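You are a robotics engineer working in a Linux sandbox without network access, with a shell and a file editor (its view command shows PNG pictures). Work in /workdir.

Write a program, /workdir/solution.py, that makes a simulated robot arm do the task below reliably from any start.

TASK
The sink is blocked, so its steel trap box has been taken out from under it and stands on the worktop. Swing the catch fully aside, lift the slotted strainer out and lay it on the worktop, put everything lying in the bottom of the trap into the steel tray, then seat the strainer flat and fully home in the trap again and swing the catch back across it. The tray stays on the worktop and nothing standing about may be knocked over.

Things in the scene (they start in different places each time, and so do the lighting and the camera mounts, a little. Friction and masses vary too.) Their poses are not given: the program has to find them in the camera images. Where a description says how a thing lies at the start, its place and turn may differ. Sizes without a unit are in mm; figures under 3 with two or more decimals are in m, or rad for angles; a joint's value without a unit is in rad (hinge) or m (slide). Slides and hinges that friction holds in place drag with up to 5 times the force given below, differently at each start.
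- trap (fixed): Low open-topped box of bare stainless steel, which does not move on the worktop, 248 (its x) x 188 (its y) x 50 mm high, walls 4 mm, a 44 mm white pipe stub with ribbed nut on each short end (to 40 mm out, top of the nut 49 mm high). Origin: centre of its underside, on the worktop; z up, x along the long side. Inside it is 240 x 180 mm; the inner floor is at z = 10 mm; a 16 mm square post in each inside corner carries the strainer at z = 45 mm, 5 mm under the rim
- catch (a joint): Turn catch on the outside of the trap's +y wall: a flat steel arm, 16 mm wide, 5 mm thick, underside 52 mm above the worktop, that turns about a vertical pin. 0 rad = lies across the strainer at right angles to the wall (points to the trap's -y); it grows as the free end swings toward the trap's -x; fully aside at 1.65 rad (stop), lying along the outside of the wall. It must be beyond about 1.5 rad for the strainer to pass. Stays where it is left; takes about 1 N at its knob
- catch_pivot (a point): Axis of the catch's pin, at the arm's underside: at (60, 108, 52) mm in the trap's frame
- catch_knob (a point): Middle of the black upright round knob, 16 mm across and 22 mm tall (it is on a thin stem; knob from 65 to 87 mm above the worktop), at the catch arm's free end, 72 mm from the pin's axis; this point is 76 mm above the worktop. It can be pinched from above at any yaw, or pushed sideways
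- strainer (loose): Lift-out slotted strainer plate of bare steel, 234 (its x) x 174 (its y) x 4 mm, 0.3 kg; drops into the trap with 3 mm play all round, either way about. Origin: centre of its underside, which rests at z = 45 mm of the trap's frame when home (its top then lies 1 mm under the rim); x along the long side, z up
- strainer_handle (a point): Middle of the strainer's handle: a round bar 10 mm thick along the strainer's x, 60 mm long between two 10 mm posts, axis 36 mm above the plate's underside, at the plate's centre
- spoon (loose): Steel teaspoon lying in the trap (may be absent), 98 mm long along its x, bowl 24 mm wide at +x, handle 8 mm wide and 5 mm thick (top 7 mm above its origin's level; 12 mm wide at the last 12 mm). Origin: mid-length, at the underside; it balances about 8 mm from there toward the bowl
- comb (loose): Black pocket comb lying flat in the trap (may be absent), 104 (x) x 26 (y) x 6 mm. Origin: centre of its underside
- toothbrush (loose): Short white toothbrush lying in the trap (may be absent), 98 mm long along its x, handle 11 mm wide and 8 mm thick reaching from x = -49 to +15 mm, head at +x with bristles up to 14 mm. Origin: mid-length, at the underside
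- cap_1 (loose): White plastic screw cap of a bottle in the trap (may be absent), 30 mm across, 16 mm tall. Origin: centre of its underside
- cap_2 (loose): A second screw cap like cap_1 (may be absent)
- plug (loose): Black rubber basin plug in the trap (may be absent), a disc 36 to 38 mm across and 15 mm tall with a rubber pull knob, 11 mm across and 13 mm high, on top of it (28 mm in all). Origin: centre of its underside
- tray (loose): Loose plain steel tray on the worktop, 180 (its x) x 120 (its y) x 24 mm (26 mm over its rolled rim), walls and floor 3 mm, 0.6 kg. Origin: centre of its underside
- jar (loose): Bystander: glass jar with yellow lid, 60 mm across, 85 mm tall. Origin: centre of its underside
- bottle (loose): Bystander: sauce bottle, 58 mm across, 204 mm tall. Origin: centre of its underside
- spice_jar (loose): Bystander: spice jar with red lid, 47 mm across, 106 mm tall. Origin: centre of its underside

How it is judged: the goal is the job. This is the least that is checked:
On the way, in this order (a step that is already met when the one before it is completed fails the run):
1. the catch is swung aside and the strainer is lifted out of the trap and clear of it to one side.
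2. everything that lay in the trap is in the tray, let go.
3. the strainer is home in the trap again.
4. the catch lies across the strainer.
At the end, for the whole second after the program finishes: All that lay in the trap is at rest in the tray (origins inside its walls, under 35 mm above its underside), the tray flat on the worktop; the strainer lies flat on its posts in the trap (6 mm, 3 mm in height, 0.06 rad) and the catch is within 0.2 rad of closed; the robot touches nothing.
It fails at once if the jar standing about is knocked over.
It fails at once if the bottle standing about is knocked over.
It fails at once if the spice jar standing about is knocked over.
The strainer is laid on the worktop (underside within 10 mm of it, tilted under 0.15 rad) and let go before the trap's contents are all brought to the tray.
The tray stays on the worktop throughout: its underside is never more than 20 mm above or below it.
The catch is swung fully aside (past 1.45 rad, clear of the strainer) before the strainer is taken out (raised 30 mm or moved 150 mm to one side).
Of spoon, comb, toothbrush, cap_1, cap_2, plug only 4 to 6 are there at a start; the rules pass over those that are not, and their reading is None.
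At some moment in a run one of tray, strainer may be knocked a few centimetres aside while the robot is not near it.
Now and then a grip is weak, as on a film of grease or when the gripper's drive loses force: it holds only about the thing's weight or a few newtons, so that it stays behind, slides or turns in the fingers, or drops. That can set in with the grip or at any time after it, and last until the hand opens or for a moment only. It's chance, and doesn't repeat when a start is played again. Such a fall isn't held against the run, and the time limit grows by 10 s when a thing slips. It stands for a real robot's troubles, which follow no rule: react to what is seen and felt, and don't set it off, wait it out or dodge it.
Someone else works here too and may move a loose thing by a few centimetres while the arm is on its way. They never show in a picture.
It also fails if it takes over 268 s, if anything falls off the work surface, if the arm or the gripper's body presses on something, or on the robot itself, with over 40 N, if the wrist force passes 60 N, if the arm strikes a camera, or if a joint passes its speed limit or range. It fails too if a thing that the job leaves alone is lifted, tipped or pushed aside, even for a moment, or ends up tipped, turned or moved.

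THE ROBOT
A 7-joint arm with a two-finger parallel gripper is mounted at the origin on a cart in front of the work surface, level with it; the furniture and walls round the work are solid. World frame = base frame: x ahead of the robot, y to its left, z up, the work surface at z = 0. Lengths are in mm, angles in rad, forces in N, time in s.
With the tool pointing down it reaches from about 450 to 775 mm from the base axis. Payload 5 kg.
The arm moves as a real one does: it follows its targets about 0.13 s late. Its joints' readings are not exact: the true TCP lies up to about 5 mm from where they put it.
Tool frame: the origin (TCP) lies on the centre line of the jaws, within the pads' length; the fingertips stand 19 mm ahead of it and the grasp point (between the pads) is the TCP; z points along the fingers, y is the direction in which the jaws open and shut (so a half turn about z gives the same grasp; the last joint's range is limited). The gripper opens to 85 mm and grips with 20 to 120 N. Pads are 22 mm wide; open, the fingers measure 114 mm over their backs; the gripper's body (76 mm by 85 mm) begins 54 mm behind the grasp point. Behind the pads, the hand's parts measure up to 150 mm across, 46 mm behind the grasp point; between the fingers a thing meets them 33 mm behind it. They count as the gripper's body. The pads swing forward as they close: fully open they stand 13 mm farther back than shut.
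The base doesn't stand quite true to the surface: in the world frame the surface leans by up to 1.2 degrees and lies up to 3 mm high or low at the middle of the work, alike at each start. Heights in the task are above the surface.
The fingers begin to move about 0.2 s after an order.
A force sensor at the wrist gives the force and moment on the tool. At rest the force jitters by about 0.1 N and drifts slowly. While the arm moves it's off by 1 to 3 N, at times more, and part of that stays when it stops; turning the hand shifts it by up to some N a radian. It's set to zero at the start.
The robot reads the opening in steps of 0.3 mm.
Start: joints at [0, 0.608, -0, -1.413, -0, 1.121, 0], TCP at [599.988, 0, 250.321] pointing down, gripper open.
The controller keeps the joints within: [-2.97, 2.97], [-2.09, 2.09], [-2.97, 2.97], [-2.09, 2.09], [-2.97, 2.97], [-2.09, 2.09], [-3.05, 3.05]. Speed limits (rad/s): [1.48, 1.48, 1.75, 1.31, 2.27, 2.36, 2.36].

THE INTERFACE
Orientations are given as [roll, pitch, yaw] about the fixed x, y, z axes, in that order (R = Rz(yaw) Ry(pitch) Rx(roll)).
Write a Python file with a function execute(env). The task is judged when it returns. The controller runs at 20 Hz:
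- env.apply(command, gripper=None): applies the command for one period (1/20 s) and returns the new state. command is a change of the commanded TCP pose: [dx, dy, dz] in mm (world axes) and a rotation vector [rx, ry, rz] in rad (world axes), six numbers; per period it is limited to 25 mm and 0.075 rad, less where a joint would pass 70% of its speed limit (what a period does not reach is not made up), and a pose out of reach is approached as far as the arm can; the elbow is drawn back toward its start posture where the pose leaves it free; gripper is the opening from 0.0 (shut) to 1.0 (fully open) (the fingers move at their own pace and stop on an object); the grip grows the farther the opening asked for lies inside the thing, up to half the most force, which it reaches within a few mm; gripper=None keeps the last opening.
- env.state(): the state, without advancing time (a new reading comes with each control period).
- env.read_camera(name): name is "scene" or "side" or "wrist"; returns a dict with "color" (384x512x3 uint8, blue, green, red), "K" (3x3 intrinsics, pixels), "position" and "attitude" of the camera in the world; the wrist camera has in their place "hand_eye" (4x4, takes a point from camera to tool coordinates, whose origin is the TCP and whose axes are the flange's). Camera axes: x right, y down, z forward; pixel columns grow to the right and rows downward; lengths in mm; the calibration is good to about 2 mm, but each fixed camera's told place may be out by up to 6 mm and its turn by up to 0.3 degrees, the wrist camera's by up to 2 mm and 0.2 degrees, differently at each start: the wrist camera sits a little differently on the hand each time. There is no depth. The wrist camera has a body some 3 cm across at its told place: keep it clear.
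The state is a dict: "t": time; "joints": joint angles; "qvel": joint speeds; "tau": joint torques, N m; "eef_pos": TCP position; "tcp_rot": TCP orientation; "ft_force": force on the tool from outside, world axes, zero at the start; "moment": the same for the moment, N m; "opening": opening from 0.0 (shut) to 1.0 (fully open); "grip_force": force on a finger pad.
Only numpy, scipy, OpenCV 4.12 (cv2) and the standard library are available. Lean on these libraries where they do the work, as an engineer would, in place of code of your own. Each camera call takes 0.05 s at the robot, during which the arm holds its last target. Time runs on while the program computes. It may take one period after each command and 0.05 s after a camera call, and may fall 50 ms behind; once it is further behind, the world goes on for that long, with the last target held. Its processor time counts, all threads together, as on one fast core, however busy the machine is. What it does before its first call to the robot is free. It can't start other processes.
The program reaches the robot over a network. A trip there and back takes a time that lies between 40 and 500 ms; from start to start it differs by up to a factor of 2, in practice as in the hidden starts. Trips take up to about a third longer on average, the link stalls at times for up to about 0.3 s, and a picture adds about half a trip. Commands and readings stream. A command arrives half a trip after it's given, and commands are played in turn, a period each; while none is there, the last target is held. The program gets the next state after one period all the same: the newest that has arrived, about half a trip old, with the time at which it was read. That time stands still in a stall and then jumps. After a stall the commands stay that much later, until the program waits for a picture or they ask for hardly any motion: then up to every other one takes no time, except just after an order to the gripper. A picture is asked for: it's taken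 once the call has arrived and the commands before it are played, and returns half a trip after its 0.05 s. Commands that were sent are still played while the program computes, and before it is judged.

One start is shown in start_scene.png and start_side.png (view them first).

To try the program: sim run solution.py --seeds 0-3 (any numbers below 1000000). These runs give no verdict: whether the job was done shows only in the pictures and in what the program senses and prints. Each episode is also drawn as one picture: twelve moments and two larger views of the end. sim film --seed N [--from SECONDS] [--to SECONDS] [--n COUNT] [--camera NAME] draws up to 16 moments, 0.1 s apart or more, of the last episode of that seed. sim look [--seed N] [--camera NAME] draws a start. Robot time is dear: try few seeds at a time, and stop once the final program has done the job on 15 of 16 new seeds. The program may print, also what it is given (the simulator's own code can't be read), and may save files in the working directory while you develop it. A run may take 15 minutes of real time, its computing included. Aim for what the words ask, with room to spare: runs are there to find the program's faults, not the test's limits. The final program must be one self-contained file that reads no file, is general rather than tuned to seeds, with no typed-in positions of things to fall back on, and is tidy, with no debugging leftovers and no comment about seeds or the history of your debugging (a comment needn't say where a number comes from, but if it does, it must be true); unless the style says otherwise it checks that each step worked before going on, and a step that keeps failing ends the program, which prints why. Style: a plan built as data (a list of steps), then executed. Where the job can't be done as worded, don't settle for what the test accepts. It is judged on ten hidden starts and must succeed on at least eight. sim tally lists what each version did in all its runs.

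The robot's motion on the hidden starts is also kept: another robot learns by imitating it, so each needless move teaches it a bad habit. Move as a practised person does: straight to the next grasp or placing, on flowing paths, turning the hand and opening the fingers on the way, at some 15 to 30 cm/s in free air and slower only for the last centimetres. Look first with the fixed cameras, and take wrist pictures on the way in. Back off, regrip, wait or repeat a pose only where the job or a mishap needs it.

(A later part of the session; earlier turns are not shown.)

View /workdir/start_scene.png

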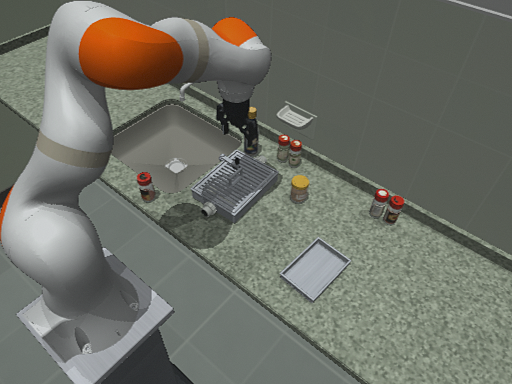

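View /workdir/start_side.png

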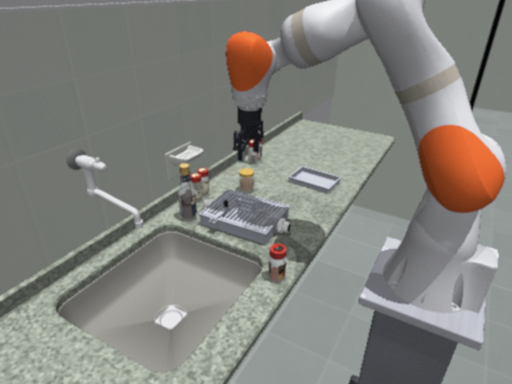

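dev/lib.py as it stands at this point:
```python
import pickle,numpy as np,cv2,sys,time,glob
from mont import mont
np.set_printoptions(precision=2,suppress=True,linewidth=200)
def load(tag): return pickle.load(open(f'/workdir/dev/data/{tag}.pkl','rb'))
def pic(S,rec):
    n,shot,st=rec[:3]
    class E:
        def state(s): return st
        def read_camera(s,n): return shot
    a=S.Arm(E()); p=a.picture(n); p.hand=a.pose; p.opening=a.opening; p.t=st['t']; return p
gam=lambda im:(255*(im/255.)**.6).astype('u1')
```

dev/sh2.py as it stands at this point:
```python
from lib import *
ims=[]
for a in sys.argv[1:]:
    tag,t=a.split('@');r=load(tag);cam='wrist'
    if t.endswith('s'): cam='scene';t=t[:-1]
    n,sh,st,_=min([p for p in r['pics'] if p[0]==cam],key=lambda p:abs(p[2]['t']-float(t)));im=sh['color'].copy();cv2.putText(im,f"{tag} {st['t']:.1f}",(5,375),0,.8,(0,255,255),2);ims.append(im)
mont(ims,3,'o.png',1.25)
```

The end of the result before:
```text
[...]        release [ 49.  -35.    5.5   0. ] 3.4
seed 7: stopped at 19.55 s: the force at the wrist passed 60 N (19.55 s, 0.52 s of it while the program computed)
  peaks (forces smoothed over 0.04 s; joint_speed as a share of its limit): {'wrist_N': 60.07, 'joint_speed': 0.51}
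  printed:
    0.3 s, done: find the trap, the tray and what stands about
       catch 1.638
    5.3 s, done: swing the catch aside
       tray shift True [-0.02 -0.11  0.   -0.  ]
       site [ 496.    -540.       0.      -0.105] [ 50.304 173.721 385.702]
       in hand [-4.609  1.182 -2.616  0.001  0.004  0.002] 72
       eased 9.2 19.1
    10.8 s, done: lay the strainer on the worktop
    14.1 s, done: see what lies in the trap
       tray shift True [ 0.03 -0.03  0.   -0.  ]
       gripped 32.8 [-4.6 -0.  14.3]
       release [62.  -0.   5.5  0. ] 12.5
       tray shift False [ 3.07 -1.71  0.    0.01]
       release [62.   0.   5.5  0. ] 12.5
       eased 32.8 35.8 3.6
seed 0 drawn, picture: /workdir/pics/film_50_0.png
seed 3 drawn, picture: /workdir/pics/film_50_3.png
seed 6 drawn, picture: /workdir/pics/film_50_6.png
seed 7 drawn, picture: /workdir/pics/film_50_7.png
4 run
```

```bash
cd /workdir/dev && cat tr.py; grep LOG out_d.txt; ls data | grep -E "^(d_|r_)"; for s in 0 6 7; do echo == $s; python3 - <<E
from lib import *
r=load('d_$s')
for c,g,s in r['steps'][-26:]: print(round(s['t'],2),np.round(c[:3],1),round(g*85,1),np.round(s['eef_pos'],1),np.round(s['ft_force'],1),round(s['opening']*85,1),round(s['grip_force'],1))
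E
done
```

```bash
cd /workdir && sim film --seed 7 --from 18.4 --to 19.6 --n 8 --camera wrist; sim film --seed 0 --from 35.0 --to 36.9 --n 8 --camera wrist; sim film --seed 6 --from 34.5 --to 36 --n 8 --camera wrist
```

```text
from lib import *
r=load(sys.argv[1]);t0,t1=float(sys.argv[2]),float(sys.argv[3]);k=int(sys.argv[4]) if len(sys.argv)>4 else 1
for c,g,s in r['steps'][::k]:
    if t0<=s['t']<=t1: print(f"{s['t']:.2f}",s['eef_pos'].round(1),round(s['tcp_rot'][2],2),'g',round(g*85,1),round(s['opening']*85,1),round(s['grip_force'],1),s['ft_force'].round(1),s['moment'].round(2))
    LOG /workdir/dev/data/r_3877.pkl
    LOG /workdir/dev/data/r_3877.pkl
    LOG /workdir/dev/data/r_3876.pkl
    LOG /workdir/dev/data/r_3878.pkl
    LOG /workdir/dev/data/r_3878.pkl
    LOG /workdir/dev/data/r_3882.pkl
    LOG /workdir/dev/data/r_3882.pkl
d_0.pkl
d_3.pkl
d_6.pkl
d_7.pkl
== 0
35.39 [ -0.6 -12.7   1.4] 0.0 [ 545.6 -190.3  101.2] [ 0.9 -1.4 -0.2] 26.9 59.0
35.44 [ -0.5 -10.8   1.2] 0.0 [ 545.  -204.1  102.7] [-0.1 -2.1 -0.4] 26.9 59.0
35.49 [-0.4 -8.8  1. ] 0.0 [ 544.3 -217.8  104.2] [ 0.3 -2.7  0.2] 26.9 59.0
35.54 [-0.3 -6.8  0.7] 0.0 [ 543.7 -230.9  105.6] [ 0.7 -2.9  0.3] 26.9 59.0
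35.59 [-0.2 -4.9  0.5] 0.0 [ 543.  -242.8  106.9] [ 1.1 -3.4  0. ] 28.4 21.8
35.64 [-0.1 -2.9  0.3] 0.0 [ 542.5 -253.   108. ] [ 1.3 -2.9 -0.3] 29.0 6.4
35.69 [-0.  -1.   0.1] 0.0 [ 542.  -261.5  108.9] [ 0.9 -2.6 -0. ] 29.3 4.2
35.74 [0. 0. 0.] 0.0 [ 541.6 -268.   109.6] [ 0.3 -3.  -0.7] 29.3 4.2
35.79 [0. 0. 0.] 0.0 [ 541.3 -272.7  110.1] [ 0.5 -2.4 -0.1] 29.3 4.2
35.84 [0. 0. 0.] 0.0 [ 541.2 -275.4  110.4] [ 0.3 -2.2 -0.2] 29.3 4.2
36.05 [-0.1 -0.2 -0.9] 31.3 [ 541.  -277.9  110.7] [ 0.9 -1.7  0.3] 29.3 4.1
36.1 [-0.2 -0.7 -2.7] 31.3 [ 541.  -278.   110.7] [ 0.8 -1.6  0.4] 29.3 4.1
36.15 [-0.3 -1.1 -4.5] 31.3 [ 541.1 -278.1  110.6] [ 0.7 -1.4  0.7] 29.3 4.1
36.2 [-0.4 -1.5 -6.3] 31.3 [ 541.1 -278.2  110. ] [ 0.8 -1.4  1. ] 29.3 4.1
36.25 [-0.5 -2.  -8.1] 31.3 [ 541.  -278.6  108.3] [ 0.7 -1.1  0.9] 29.3 4.1
36.3 [-0.6 -2.4 -9.9] 31.3 [ 540.9 -279.5  105.1] [ 0.8 -1.3  1. ] 30.7 0.0
36.35 [-0.5 -2.2 -9.6] 31.3 [ 540.7 -280.7  100.2] [-0.2 -2.3  1.4] 31.3 0.0
36.4 [-0.3 -1.1 -8. ] 31.3 [ 540.3 -282.3   93.6] [ 0.8 -0.2  0.7] 31.3 0.0
36.45 [-0.1 -0.3 -7.2] 31.3 [ 539.8 -284.3   85.5] [ 0.5 -1.9  0.3] 31.3 0.0
36.5 [-0.  -0.1 -5.5] 31.3 [ 539.3 -286.3   76.8] [ 0.9 -2.2 -0.4] 31.3 0.0
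36.55 [-0.  -0.  -3.7] 31.3 [ 538.8 -287.8   68.3] [ 1.4 -2.4 -0.5] 31.3 0.0
36.6 [-0.  -0.  -3.4] 31.3 [ 538.5 -288.7   60.6] [ 0.7 -1.2 -1.3] 31.3 0.0
36.65 [-0.  -0.  -3.4] 31.3 [ 538.2 -289.2   54. ] [ 0.3 -2.2 -1.8] 31.3 0.0
36.7 [-0.  -0.  -2.8] 31.3 [ 538.2 -289.4   48.9] [ 0.4 -1.6 -0.6] 31.3 0.0
36.75 [-0.  -0.  -0.9] 31.3 [ 538.1 -289.6   44.5] [ 0.3 -1.6 -0.8] 31.3 0.0
36.8 [0. 0. 0.] 38.3 [ 538.9 -289.9   41.4] [ 7.4  4.1 63.2] 31.3 32.1
== 6
34.52 [ -4.3 -12.9   0.8] 0.0 [576.8 -83.8 104.2] [ 0.4 -0.3 -1.3] 26.9 59.0
34.58 [ -3.9 -11.7   0.7] 0.0 [572.5 -96.7 105. ] [ 0.6 -0.6 -0. ] 26.9 59.0
34.62 [-3.3 -9.9  0.6] 0.0 [ 568.1 -109.5  105.8] [-0.4 -0.9  0.1] 26.9 59.0
34.67 [-2.7 -8.1  0.5] 0.0 [ 563.9 -121.9  106.5] [ 0.5 -1.  -0.6] 26.9 59.0
34.73 [-2.1 -6.3  0.4] 0.0 [ 560.  -133.3  107.2] [-1.  -2.2 -0.2] 26.9 59.0
34.77 [-1.5 -4.5  0.3] 0.0 [ 556.6 -143.3  107.9] [-0.  -2.5 -1. ] 26.9 59.0
34.82 [-0.9 -2.7  0.2] 0.0 [ 554.2 -150.4  108.3] [-0.8 -2.5 -0. ] 26.9 59.0
34.88 [-0.3 -0.9  0.1] 0.0 [ 551.5 -158.2  108.8] [-0.6 -1.  -0.3] 26.9 59.0
34.92 [0. 0. 0.] 0.0 [ 549.8 -163.1  109.1] [-1.  -2.3  0.1] 26.9 59.0
34.98 [0. 0. 0.] 0.0 [ 548.7 -166.2  109.3] [-0.2 -2.3  0.1] 27.2 49.5
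35.02 [0. 0. 0.] 0.0 [ 548.1 -167.8  109.4] [-0.4 -2.2  0.2] 29.0 7.1
35.18 [-0.1 -0.2 -0.9] 31.3 [ 547.7 -169.   109.5] [-0.  -0.8  0. ] 29.3 1.7
35.24 [-0.2 -0.6 -2.7] 31.3 [ 547.6 -169.1  109.4] [ 0.1 -0.6  0.4] 29.3 1.7
35.29 [-0.4 -1.1 -4.5] 31.3 [ 547.6 -169.2  109. ] [-0.1 -0.6  0.8] 29.3 1.7
35.34 [-0.6 -1.5 -6.3] 31.3 [ 547.6 -169.6  107.7] [ 0.  -0.4  1.1] 29.3 1.7
35.39 [-0.7 -2.  -8.1] 31.3 [ 547.4 -170.2  105. ] [ 0.6 -0.7  1.1] 29.6 0.5
35.44 [-0.9 -2.4 -9.9] 31.3 [ 547.  -171.3  100.8] [ 0.8 -0.5  1.8] 31.3 0.0
35.48 [-0.8 -2.2 -9.6] 31.3 [ 546.6 -172.5   95.8] [ 0.7 -0.9  1.7] 31.3 0.0
35.54 [-0.4 -1.1 -8. ] 31.3 [ 545.9 -174.6   87.1] [ 0.4 -1.1  0.5] 31.3 0.0
35.59 [-0.1 -0.3 -7.2] 31.3 [ 545.1 -176.6   78.4] [ 0.4 -1.2 -0.7] 31.3 0.0
35.63 [-0.  -0.1 -5.5] 31.3 [ 544.5 -178.1   71.2] [-0.5 -2.   0.3] 31.3 0.0
35.69 [-0.  -0.  -3.7] 31.3 [ 543.8 -179.5   61.8] [-0.3 -1.7 -1.6] 31.3 0.0
35.74 [-0.  -0.  -3.4] 31.3 [ 543.5 -180.    54.8] [-0.4 -1.5 -1.1] 31.3 0.0
35.79 [-0.  -0.  -3.4] 31.3 [ 543.3 -180.3   49.2] [-0.2 -1.1 -1.6] 31.3 0.0
35.84 [-0.  -0.  -2.8] 31.3 [ 543.3 -180.5   44.7] [-0.1 -1.1 -0.7] 31.3 0.0
35.88 [-0.  -0.  -0.9] 31.3 [ 543.3 -180.6   41.4] [-1.9 -1.7 55.4] 31.3 32.2
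== 7
18.14 [ -2.5 -12.1   0.6] 0.0 [ 542.2 -181.8  106.7] [-1.4  1.  -1.3] 32.8 59.5
18.19 [ -2.1 -10.2   0.5] 0.0 [ 539.4 -195.   107.4] [ 0.  -0.2 -0.9] 32.8 59.5
18.24 [-1.7 -8.4  0.4] 0.0 [ 536.8 -207.9  108.1] [-0.  -0.5  0.6] 32.8 59.5
18.29 [-1.3 -6.5  0.3] 0.0 [ 534.3 -219.7  108.7] [-1.7 -1.9 -0.6] 32.8 59.5
18.34 [-1.  -4.6  0.2] 0.0 [ 532.1 -230.   109.2] [-1.4 -0.9  0.2] 32.8 59.5
18.39 [-0.6 -2.8  0.1] 0.0 [ 530.3 -238.6  109.6] [-1.1 -1.   0.1] 32.8 59.5
18.44 [-0.2 -0.9  0. ] 0.0 [ 528.8 -245.5  110. ] [-0.9 -1.5 -0.1] 32.8 59.5
18.49 [0. 0. 0.] 0.0 [ 527.8 -250.5  110.2] [-0.8 -0.8 -0.2] 32.8 59.5
18.54 [0. 0. 0.] 0.0 [ 527.1 -253.7  110.4] [-0.9 -1.   0.4] 32.8 59.5
18.59 [0. 0. 0.] 0.0 [ 526.7 -255.4  110.5] [-0.8 -1.  -0.4] 32.8 59.5
18.76 [ 0.1  0.2 -0.9] 35.8 [ 526.4 -256.6  110.6] [-0.7  0.  -0.2] 32.8 59.5
18.81 [ 0.2  0.4 -2.8] 35.8 [ 526.5 -256.7  110.5] [-0.5  0.1  0.2] 32.8 59.5
18.86 [ 0.3  0.7 -4.6] 35.8 [ 526.5 -256.7  110.2] [-0.5  0.   0.9] 32.8 59.5
18.91 [ 0.4  1.  -6.5] 35.8 [ 526.6 -256.5  108.8] [-1.5 -0.6  1.3] 32.8 59.5
18.96 [ 0.5  1.3 -8.3] 35.8 [ 526.8 -256.1  106.1] [-0.8 -0.4  1.2] 33.4 40.2
19.01 [  0.6   1.6 -10.1] 35.8 [ 527.1 -255.5  101.7] [-0.6 -0.1  1.2] 35.8 0.7
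19.06 [ 0.5  1.5 -9.8] 35.8 [ 527.5 -254.5   95.5] [-0.1 -0.2  1.5] 35.8 0.1
19.11 [ 0.2  0.7 -8.1] 35.8 [ 527.9 -253.3   87.7] [ 0.7 -0.2  1.2] 35.8 0.0
19.16 [ 0.   0.1 -7.3] 35.8 [ 528.4 -251.8   78.9] [ 0.3 -0.3 -0. ] 35.8 0.0
19.21 [-0.  -0.1 -5.5] 35.8 [ 528.7 -250.6   70.2] [ 0.2  0.3 -1.1] 35.8 0.0
19.26 [-0.  -0.  -3.8] 35.8 [ 528.9 -249.8   62. ] [-0.2 -0.1 -0.6] 35.8 0.0
19.31 [-0.  -0.  -3.4] 35.8 [ 528.9 -249.4   55. ] [-0.5 -0.3 -1.2] 35.8 0.0
19.36 [-0.  -0.  -3.4] 35.8 [ 528.9 -249.3   49.4] [-0.6  0.7 -0.7] 35.8 0.0
19.41 [-0.  -0.  -2.8] 35.8 [ 528.9 -249.3   44.8] [-0.8 -0.5 -0.6] 35.8 0.0
19.46 [-0.  -0.  -0.9] 35.8 [ 528.9 -249.3   40.9] [-2.   0.3  5.7] 35.8 3.6
19.51 [0. 0. 0.] 41.8 [ 528.7 -249.4   38. ] [-15.1   4.6  54.4] 35.8 28.3
```

```text
picture: /workdir/pics/part_6_7.png
picture: /workdir/pics/part_7_0.png
picture: /workdir/pics/part_8_6.png
```

View /workdir/pics/part_7_0.png

```bash
cd /workdir/dev && python3 tr.py d_0 14.9 16.6; python3 sh2.py d_0@21 d_0@22.2 d_0@36 d_6@19.6 d_6@22.7 d_7@18.7
```

View /workdir/dev/o.png

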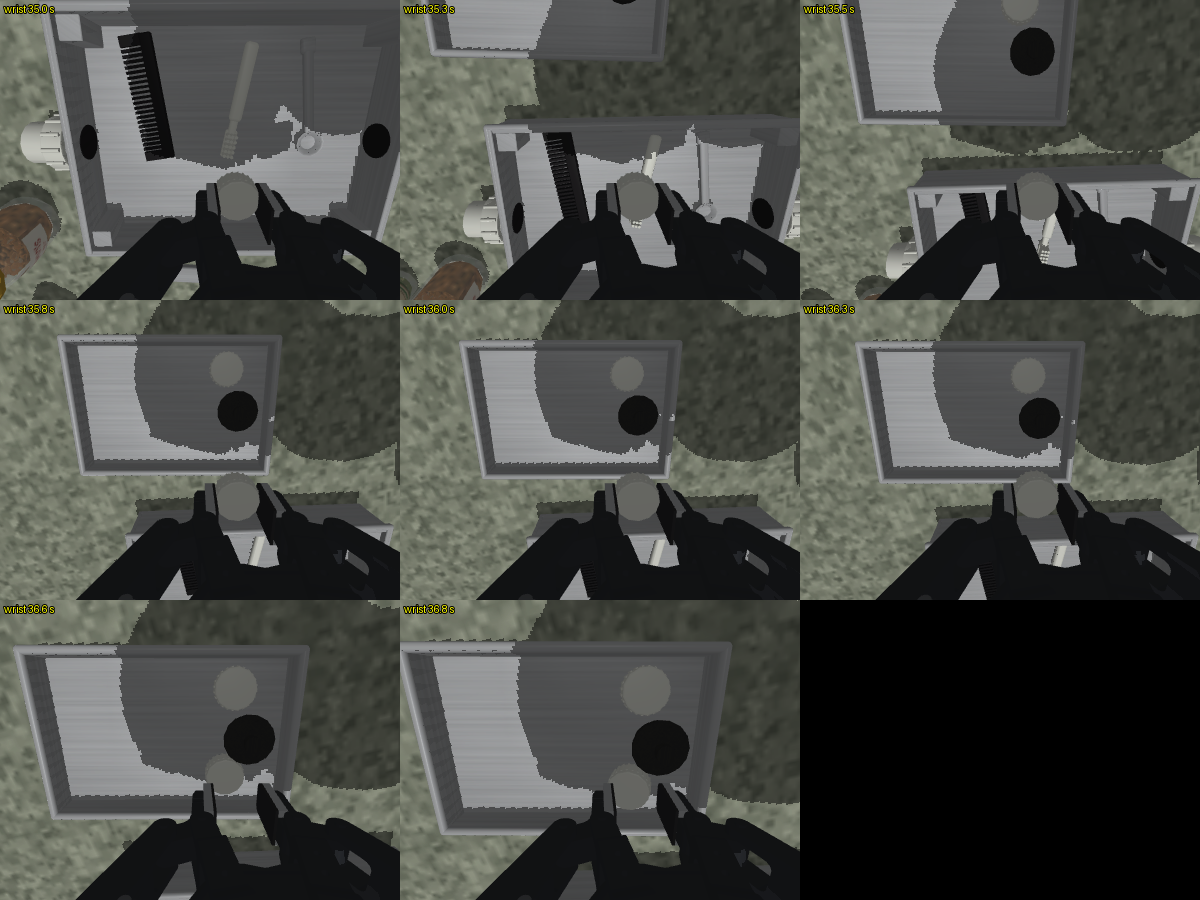

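```text
14.91 [483.6 -53.   91.5] 1.89 g 54.0 54.1 0.0 [-1.9 -1.5 -0.1] [-0.03  0.05  0.01]
14.96 [483.7 -52.9  90.8] 1.9 g 54.0 54.1 0.0 [-1.8 -1.   1. ] [-0.02  0.05  0.01]
15.01 [483.7 -52.8  88.9] 1.9 g 54.0 54.1 0.0 [-2.  -1.4  1.1] [-0.02  0.06  0.01]
15.05 [483.8 -52.8  86.1] 1.9 g 54.0 54.1 0.0 [-1.9 -1.8  2. ] [-0.04  0.05  0.02]
15.11 [483.8 -52.8  80. ] 1.9 g 54.0 54.1 0.0 [-1.9 -0.9  2. ] [-0.04  0.05  0.03]
15.16 [483.7 -52.9  73.3] 1.9 g 54.0 54.1 0.0 [-2.2 -1.   0.2] [-0.04  0.05  0.01]
15.21 [483.6 -53.   65.9] 1.9 g 54.0 54.1 0.0 [-1.9 -1.6 -0. ] [-0.03  0.05  0.01]
15.26 [483.5 -53.   59.1] 1.9 g 54.0 54.1 0.0 [-1.9 -1.4 -1.3] [-0.02  0.05  0.01]
15.31 [483.3 -53.1  53.3] 1.91 g 54.0 54.1 0.0 [-2.1 -1.4 -1.6] [-0.04  0.04  0.01]
15.35 [483.3 -53.1  49.5] 1.91 g 54.0 54.1 0.0 [-1.5 -1.7 -1.5] [-0.03  0.05  0.02]
15.41 [483.3 -53.2  45.2] 1.91 g 54.0 54.1 0.0 [-1.7 -1.6 -0.1] [-0.03  0.05  0.01]
15.46 [483.3 -53.2  41.8] 1.91 g 0.0 54.1 0.0 [-1.5 -0.7  0.1] [-0.03  0.06  0.01]
15.67 [483.2 -53.3  35.5] 1.91 g 0.0 54.1 0.0 [-0.9 -1.2 -0.6] [-0.02  0.03  0.01]
15.72 [483.2 -53.3  35.3] 1.91 g 0.0 50.5 0.0 [-0.8 -1.  -0.2] [-0.03  0.03  0.01]
15.77 [483.2 -53.3  35.2] 1.91 g 0.0 43.2 0.0 [-1.  -1.1 -0.2] [-0.02  0.03  0.01]
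15.82 [483.2 -53.3  35.2] 1.91 g 0.0 35.8 0.2 [-0.8 -1.   0.2] [ 0.02 -0.09  0.01]
15.87 [483.3 -53.3  35.4] 1.91 g 0.0 32.8 57.9 [-5.7 -0.  18.5] [ 0.11  1.   -0.01]
15.92 [483.3 -53.3  35.5] 1.91 g 0.0 32.8 57.7 [-5.6 -0.1 19.4] [ 0.12  1.   -0.  ]
15.97 [483.3 -53.3  35.5] 1.91 g 0.0 32.8 57.7 [-5.5  0.1 19.4] [ 0.15  1.01 -0.01]
16.02 [483.3 -53.3  35.4] 1.91 g 0.0 32.5 61.3 [-0.6 -1.  -1.2] [-0.02 -0.03  0.01]
16.07 [483.2 -53.3  35.4] 1.91 g 0.0 32.5 62.0 [-1.3 -1.2 -0.9] [-0.02  0.04 -0.  ]
16.12 [483.2 -53.3  36. ] 1.91 g 0.0 34.9 9.6 [-1.5 -1.  -1.1] [-0.01  0.05 -0.  ]
16.17 [483.1 -53.3  37.8] 1.91 g 0.0 35.5 2.4 [-1.6 -1.4 -1.8] [-0.01  0.04  0.02]
16.22 [483.1 -53.2  41.3] 1.91 g 0.0 35.5 1.2 [-1.7 -1.4 -1.6] [-0.03  0.06  0.01]
16.27 [483.2 -53.2  46.5] 1.91 g 0.0 35.5 0.4 [-1.2 -1.8 -1.7] [-0.03  0.03  0.01]
16.32 [483.2 -53.2  53.6] 1.9 g 0.0 30.4 0.0 [-1.6 -1.1 -1.5] [-0.02  0.06  0.02]
16.37 [483.4 -53.3  62.3] 1.9 g 0.0 22.5 0.0 [-1.7 -1.9 -0.9] [0.01 0.06 0.01]
16.40 [483.6 -53.7  68.3] 1.9 g 0.0 17.1 0.0 [-2.7 -1.2  0.5] [0.01 0.04 0.01]
16.40 [483.6 -53.7  68.3] 1.9 g 0.0 17.1 0.0 [-2.7 -1.2  0.5] [0.01 0.04 0.01]
16.52 [484.3 -58.7  86.2] 1.86 g 0.0 0.3 0.0 [-2.   0.4  1.7] [0.02 0.05 0.02]
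16.57 [484.6 -62.3  90.9] 1.83 g 54.0 0.0 0.0 [-1.9 -0.8  1.4] [-0.03  0.05  0.  ]
```

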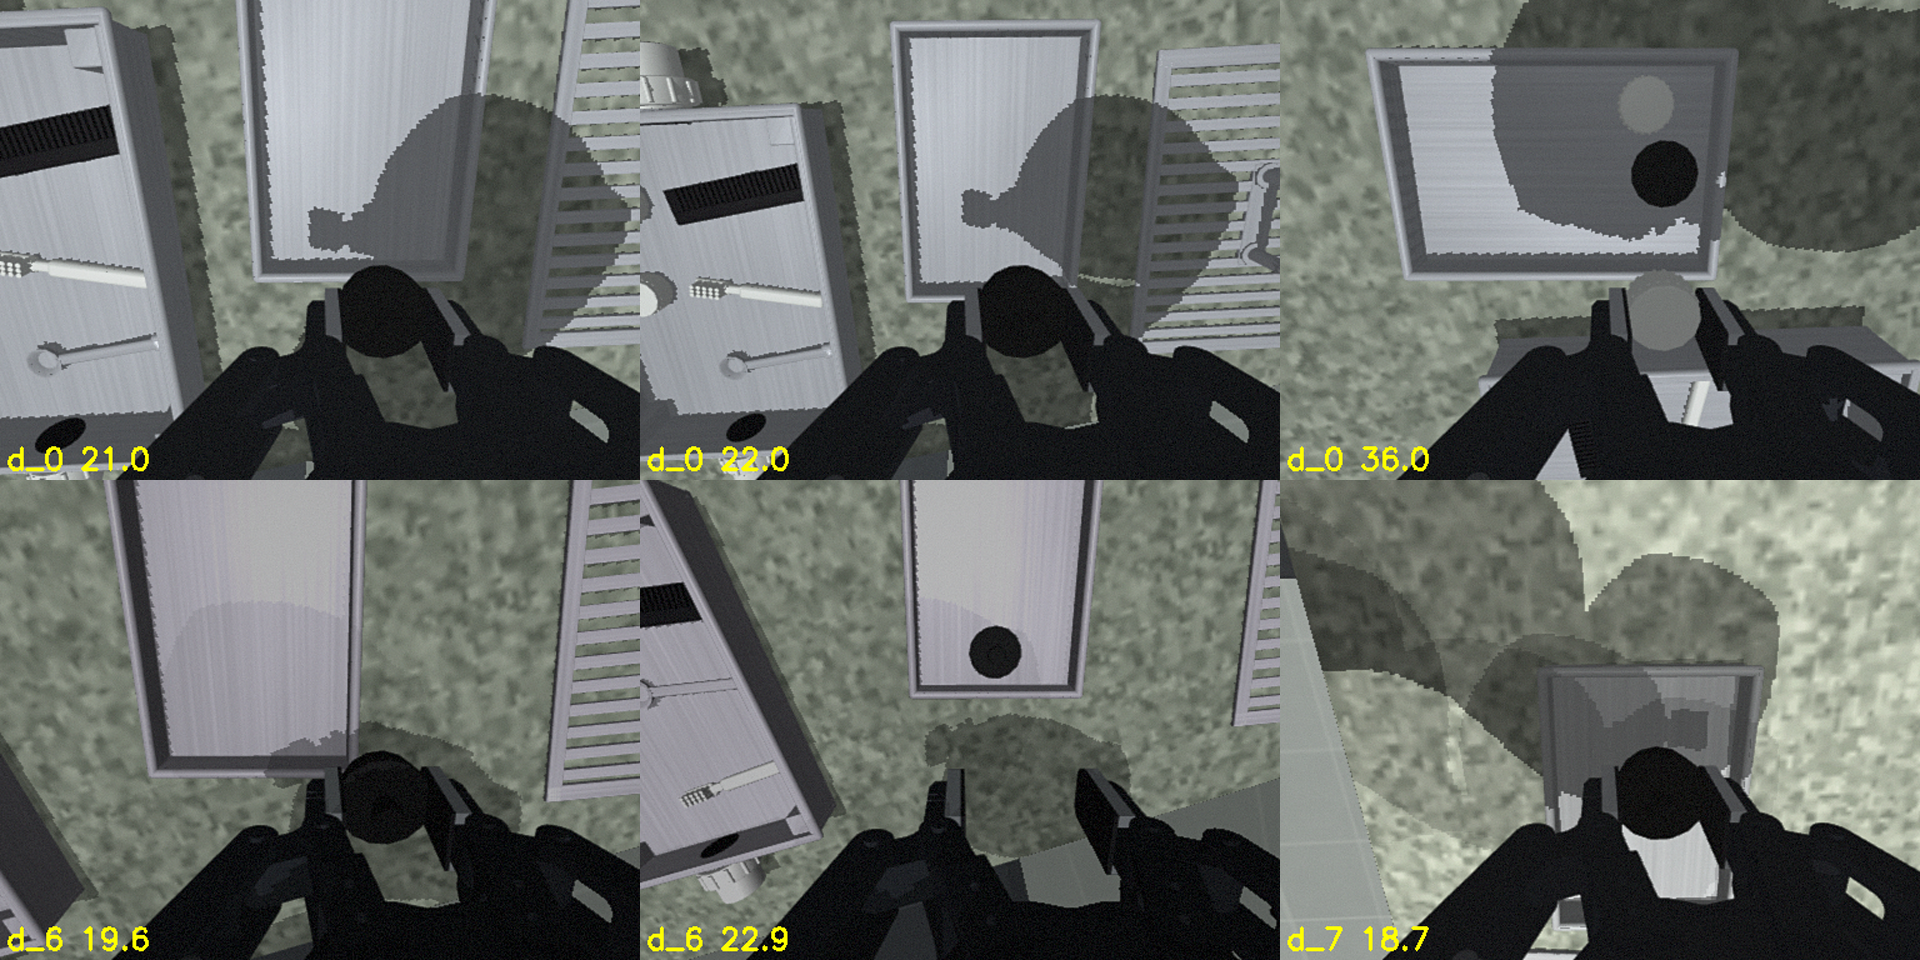

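```bash
cd /workdir/dev && cat > weak.py <<'E'
from lib import *
n=0
for tag in sys.argv[1:]:
    r=load(tag);st=r['steps'];i=0
    while i<len(st):
        if st[i][1]==0:
            j=i
            while j<len(st) and st[j][1]==0: j+=1
            F=np.array([s[2]['grip_force'] for s in st[i:j]]);O=np.array([s[2]['opening']*85 for s in st[i:j]]);T=np.array([s[2]['t'] for s in st[i:j]])
            k=np.argmax(F>0.3)+2;n+=1
            if len(F)>k and F[k:].min()<45:
                w=k+np.flatnonzero(F[k:]<45)
                print(tag,f'grip at {T[k]:.1f} of {O[k]:.1f} till {T[-1]:.1f}; weak {T[w[0]]:.1f}-{T[w[-1]]:.1f}',F[w][:14].round(1),O[w][:14].round(1))
            i=j
        i+=1
print(n,'grips')
E
python3 weak.py a_22 a_7 b_0 b_1 b_2 b_4 b_5 b_6 b_7 c_3 d_0 d_3 d_6 d_7 ex3_1 ex3_7 ex3_11 ex3_14 ex3_19 ex3_22
```

```text
a_22 grip at 37.0 of 8.6 till 37.3; weak 37.1-37.3 [30.3  5.4  0.7  0.   0.   0. ] [ 9.8 10.6 10.9 10.6  5.9  0.6]
b_1 grip at 24.6 of 26.9 till 28.1; weak 24.8-28.1 [9.8 3.4 3.4 3.1 3.1 3.1 3.1 3.1 3.1 3.1 3.1 3.1 3.1 3.1] [29.  29.3 29.3 29.3 29.3 29.3 29.3 29.3 29.3 29.3 29.3 29.3 29.3 29.3]
b_2 grip at 42.5 of 5.3 till 45.6; weak 42.6-45.6 [16.9 12.7 12.3 12.2 12.2 12.2 12.2 12.2 12.2 12.2 12.2 12.2 12.2 12.1] [7.1 7.4 7.4 7.4 7.4 7.4 7.4 7.4 7.4 7.4 7.4 7.4 7.4 7.4]
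d_0 grip at 16.0 of 32.8 till 16.5; weak 16.1-16.5 [9.6 2.4 1.2 0.4 0.  0.  0.  0.  0. ] [34.9 35.5 35.5 35.5 30.4 22.5 17.1 17.1  0.3]
d_0 grip at 34.4 of 26.9 till 35.8; weak 35.6-35.8 [21.8  6.4  4.2  4.2  4.2  4.2] [28.4 29.  29.3 29.3 29.3 29.3]
d_6 grip at 33.3 of 26.9 till 35.0; weak 35.0-35.0 [7.1] [29.]
ex3_1 grip at 24.8 of 0.0 till 25.1; weak 24.8-25.1 [3.1 0.  0.  0.  0.  0.  0. ] [0. 0. 0. 0. 0. 0. 0.]
ex3_7 grip at 23.3 of 0.0 till 23.6; weak 23.3-23.6 [0.6 0.  0.  0.  0.  0.  0. ] [0. 0. 0. 0. 0. 0. 0.]
ex3_11 grip at 23.4 of 0.0 till 23.7; weak 23.4-23.7 [0. 0. 0. 0. 0. 0. 0.] [0. 0. 0. 0. 0. 0. 0.]
ex3_14 grip at 23.0 of 0.0 till 23.3; weak 23.0-23.3 [0. 0. 0. 0. 0. 0. 0.] [0. 0. 0. 0. 0. 0. 0.]
ex3_19 grip at 24.1 of 0.0 till 24.4; weak 24.1-24.4 [4.8 0.  0.  0.  0.  0.  0. ] [0. 0. 0. 0. 0. 0. 0.]
ex3_22 grip at 21.9 of 0.0 till 22.2; weak 21.9-22.2 [4.7 0.  0.  0.  0.  0.  0. ] [0. 0. 0. 0. 0. 0. 0.]
88 grips
```

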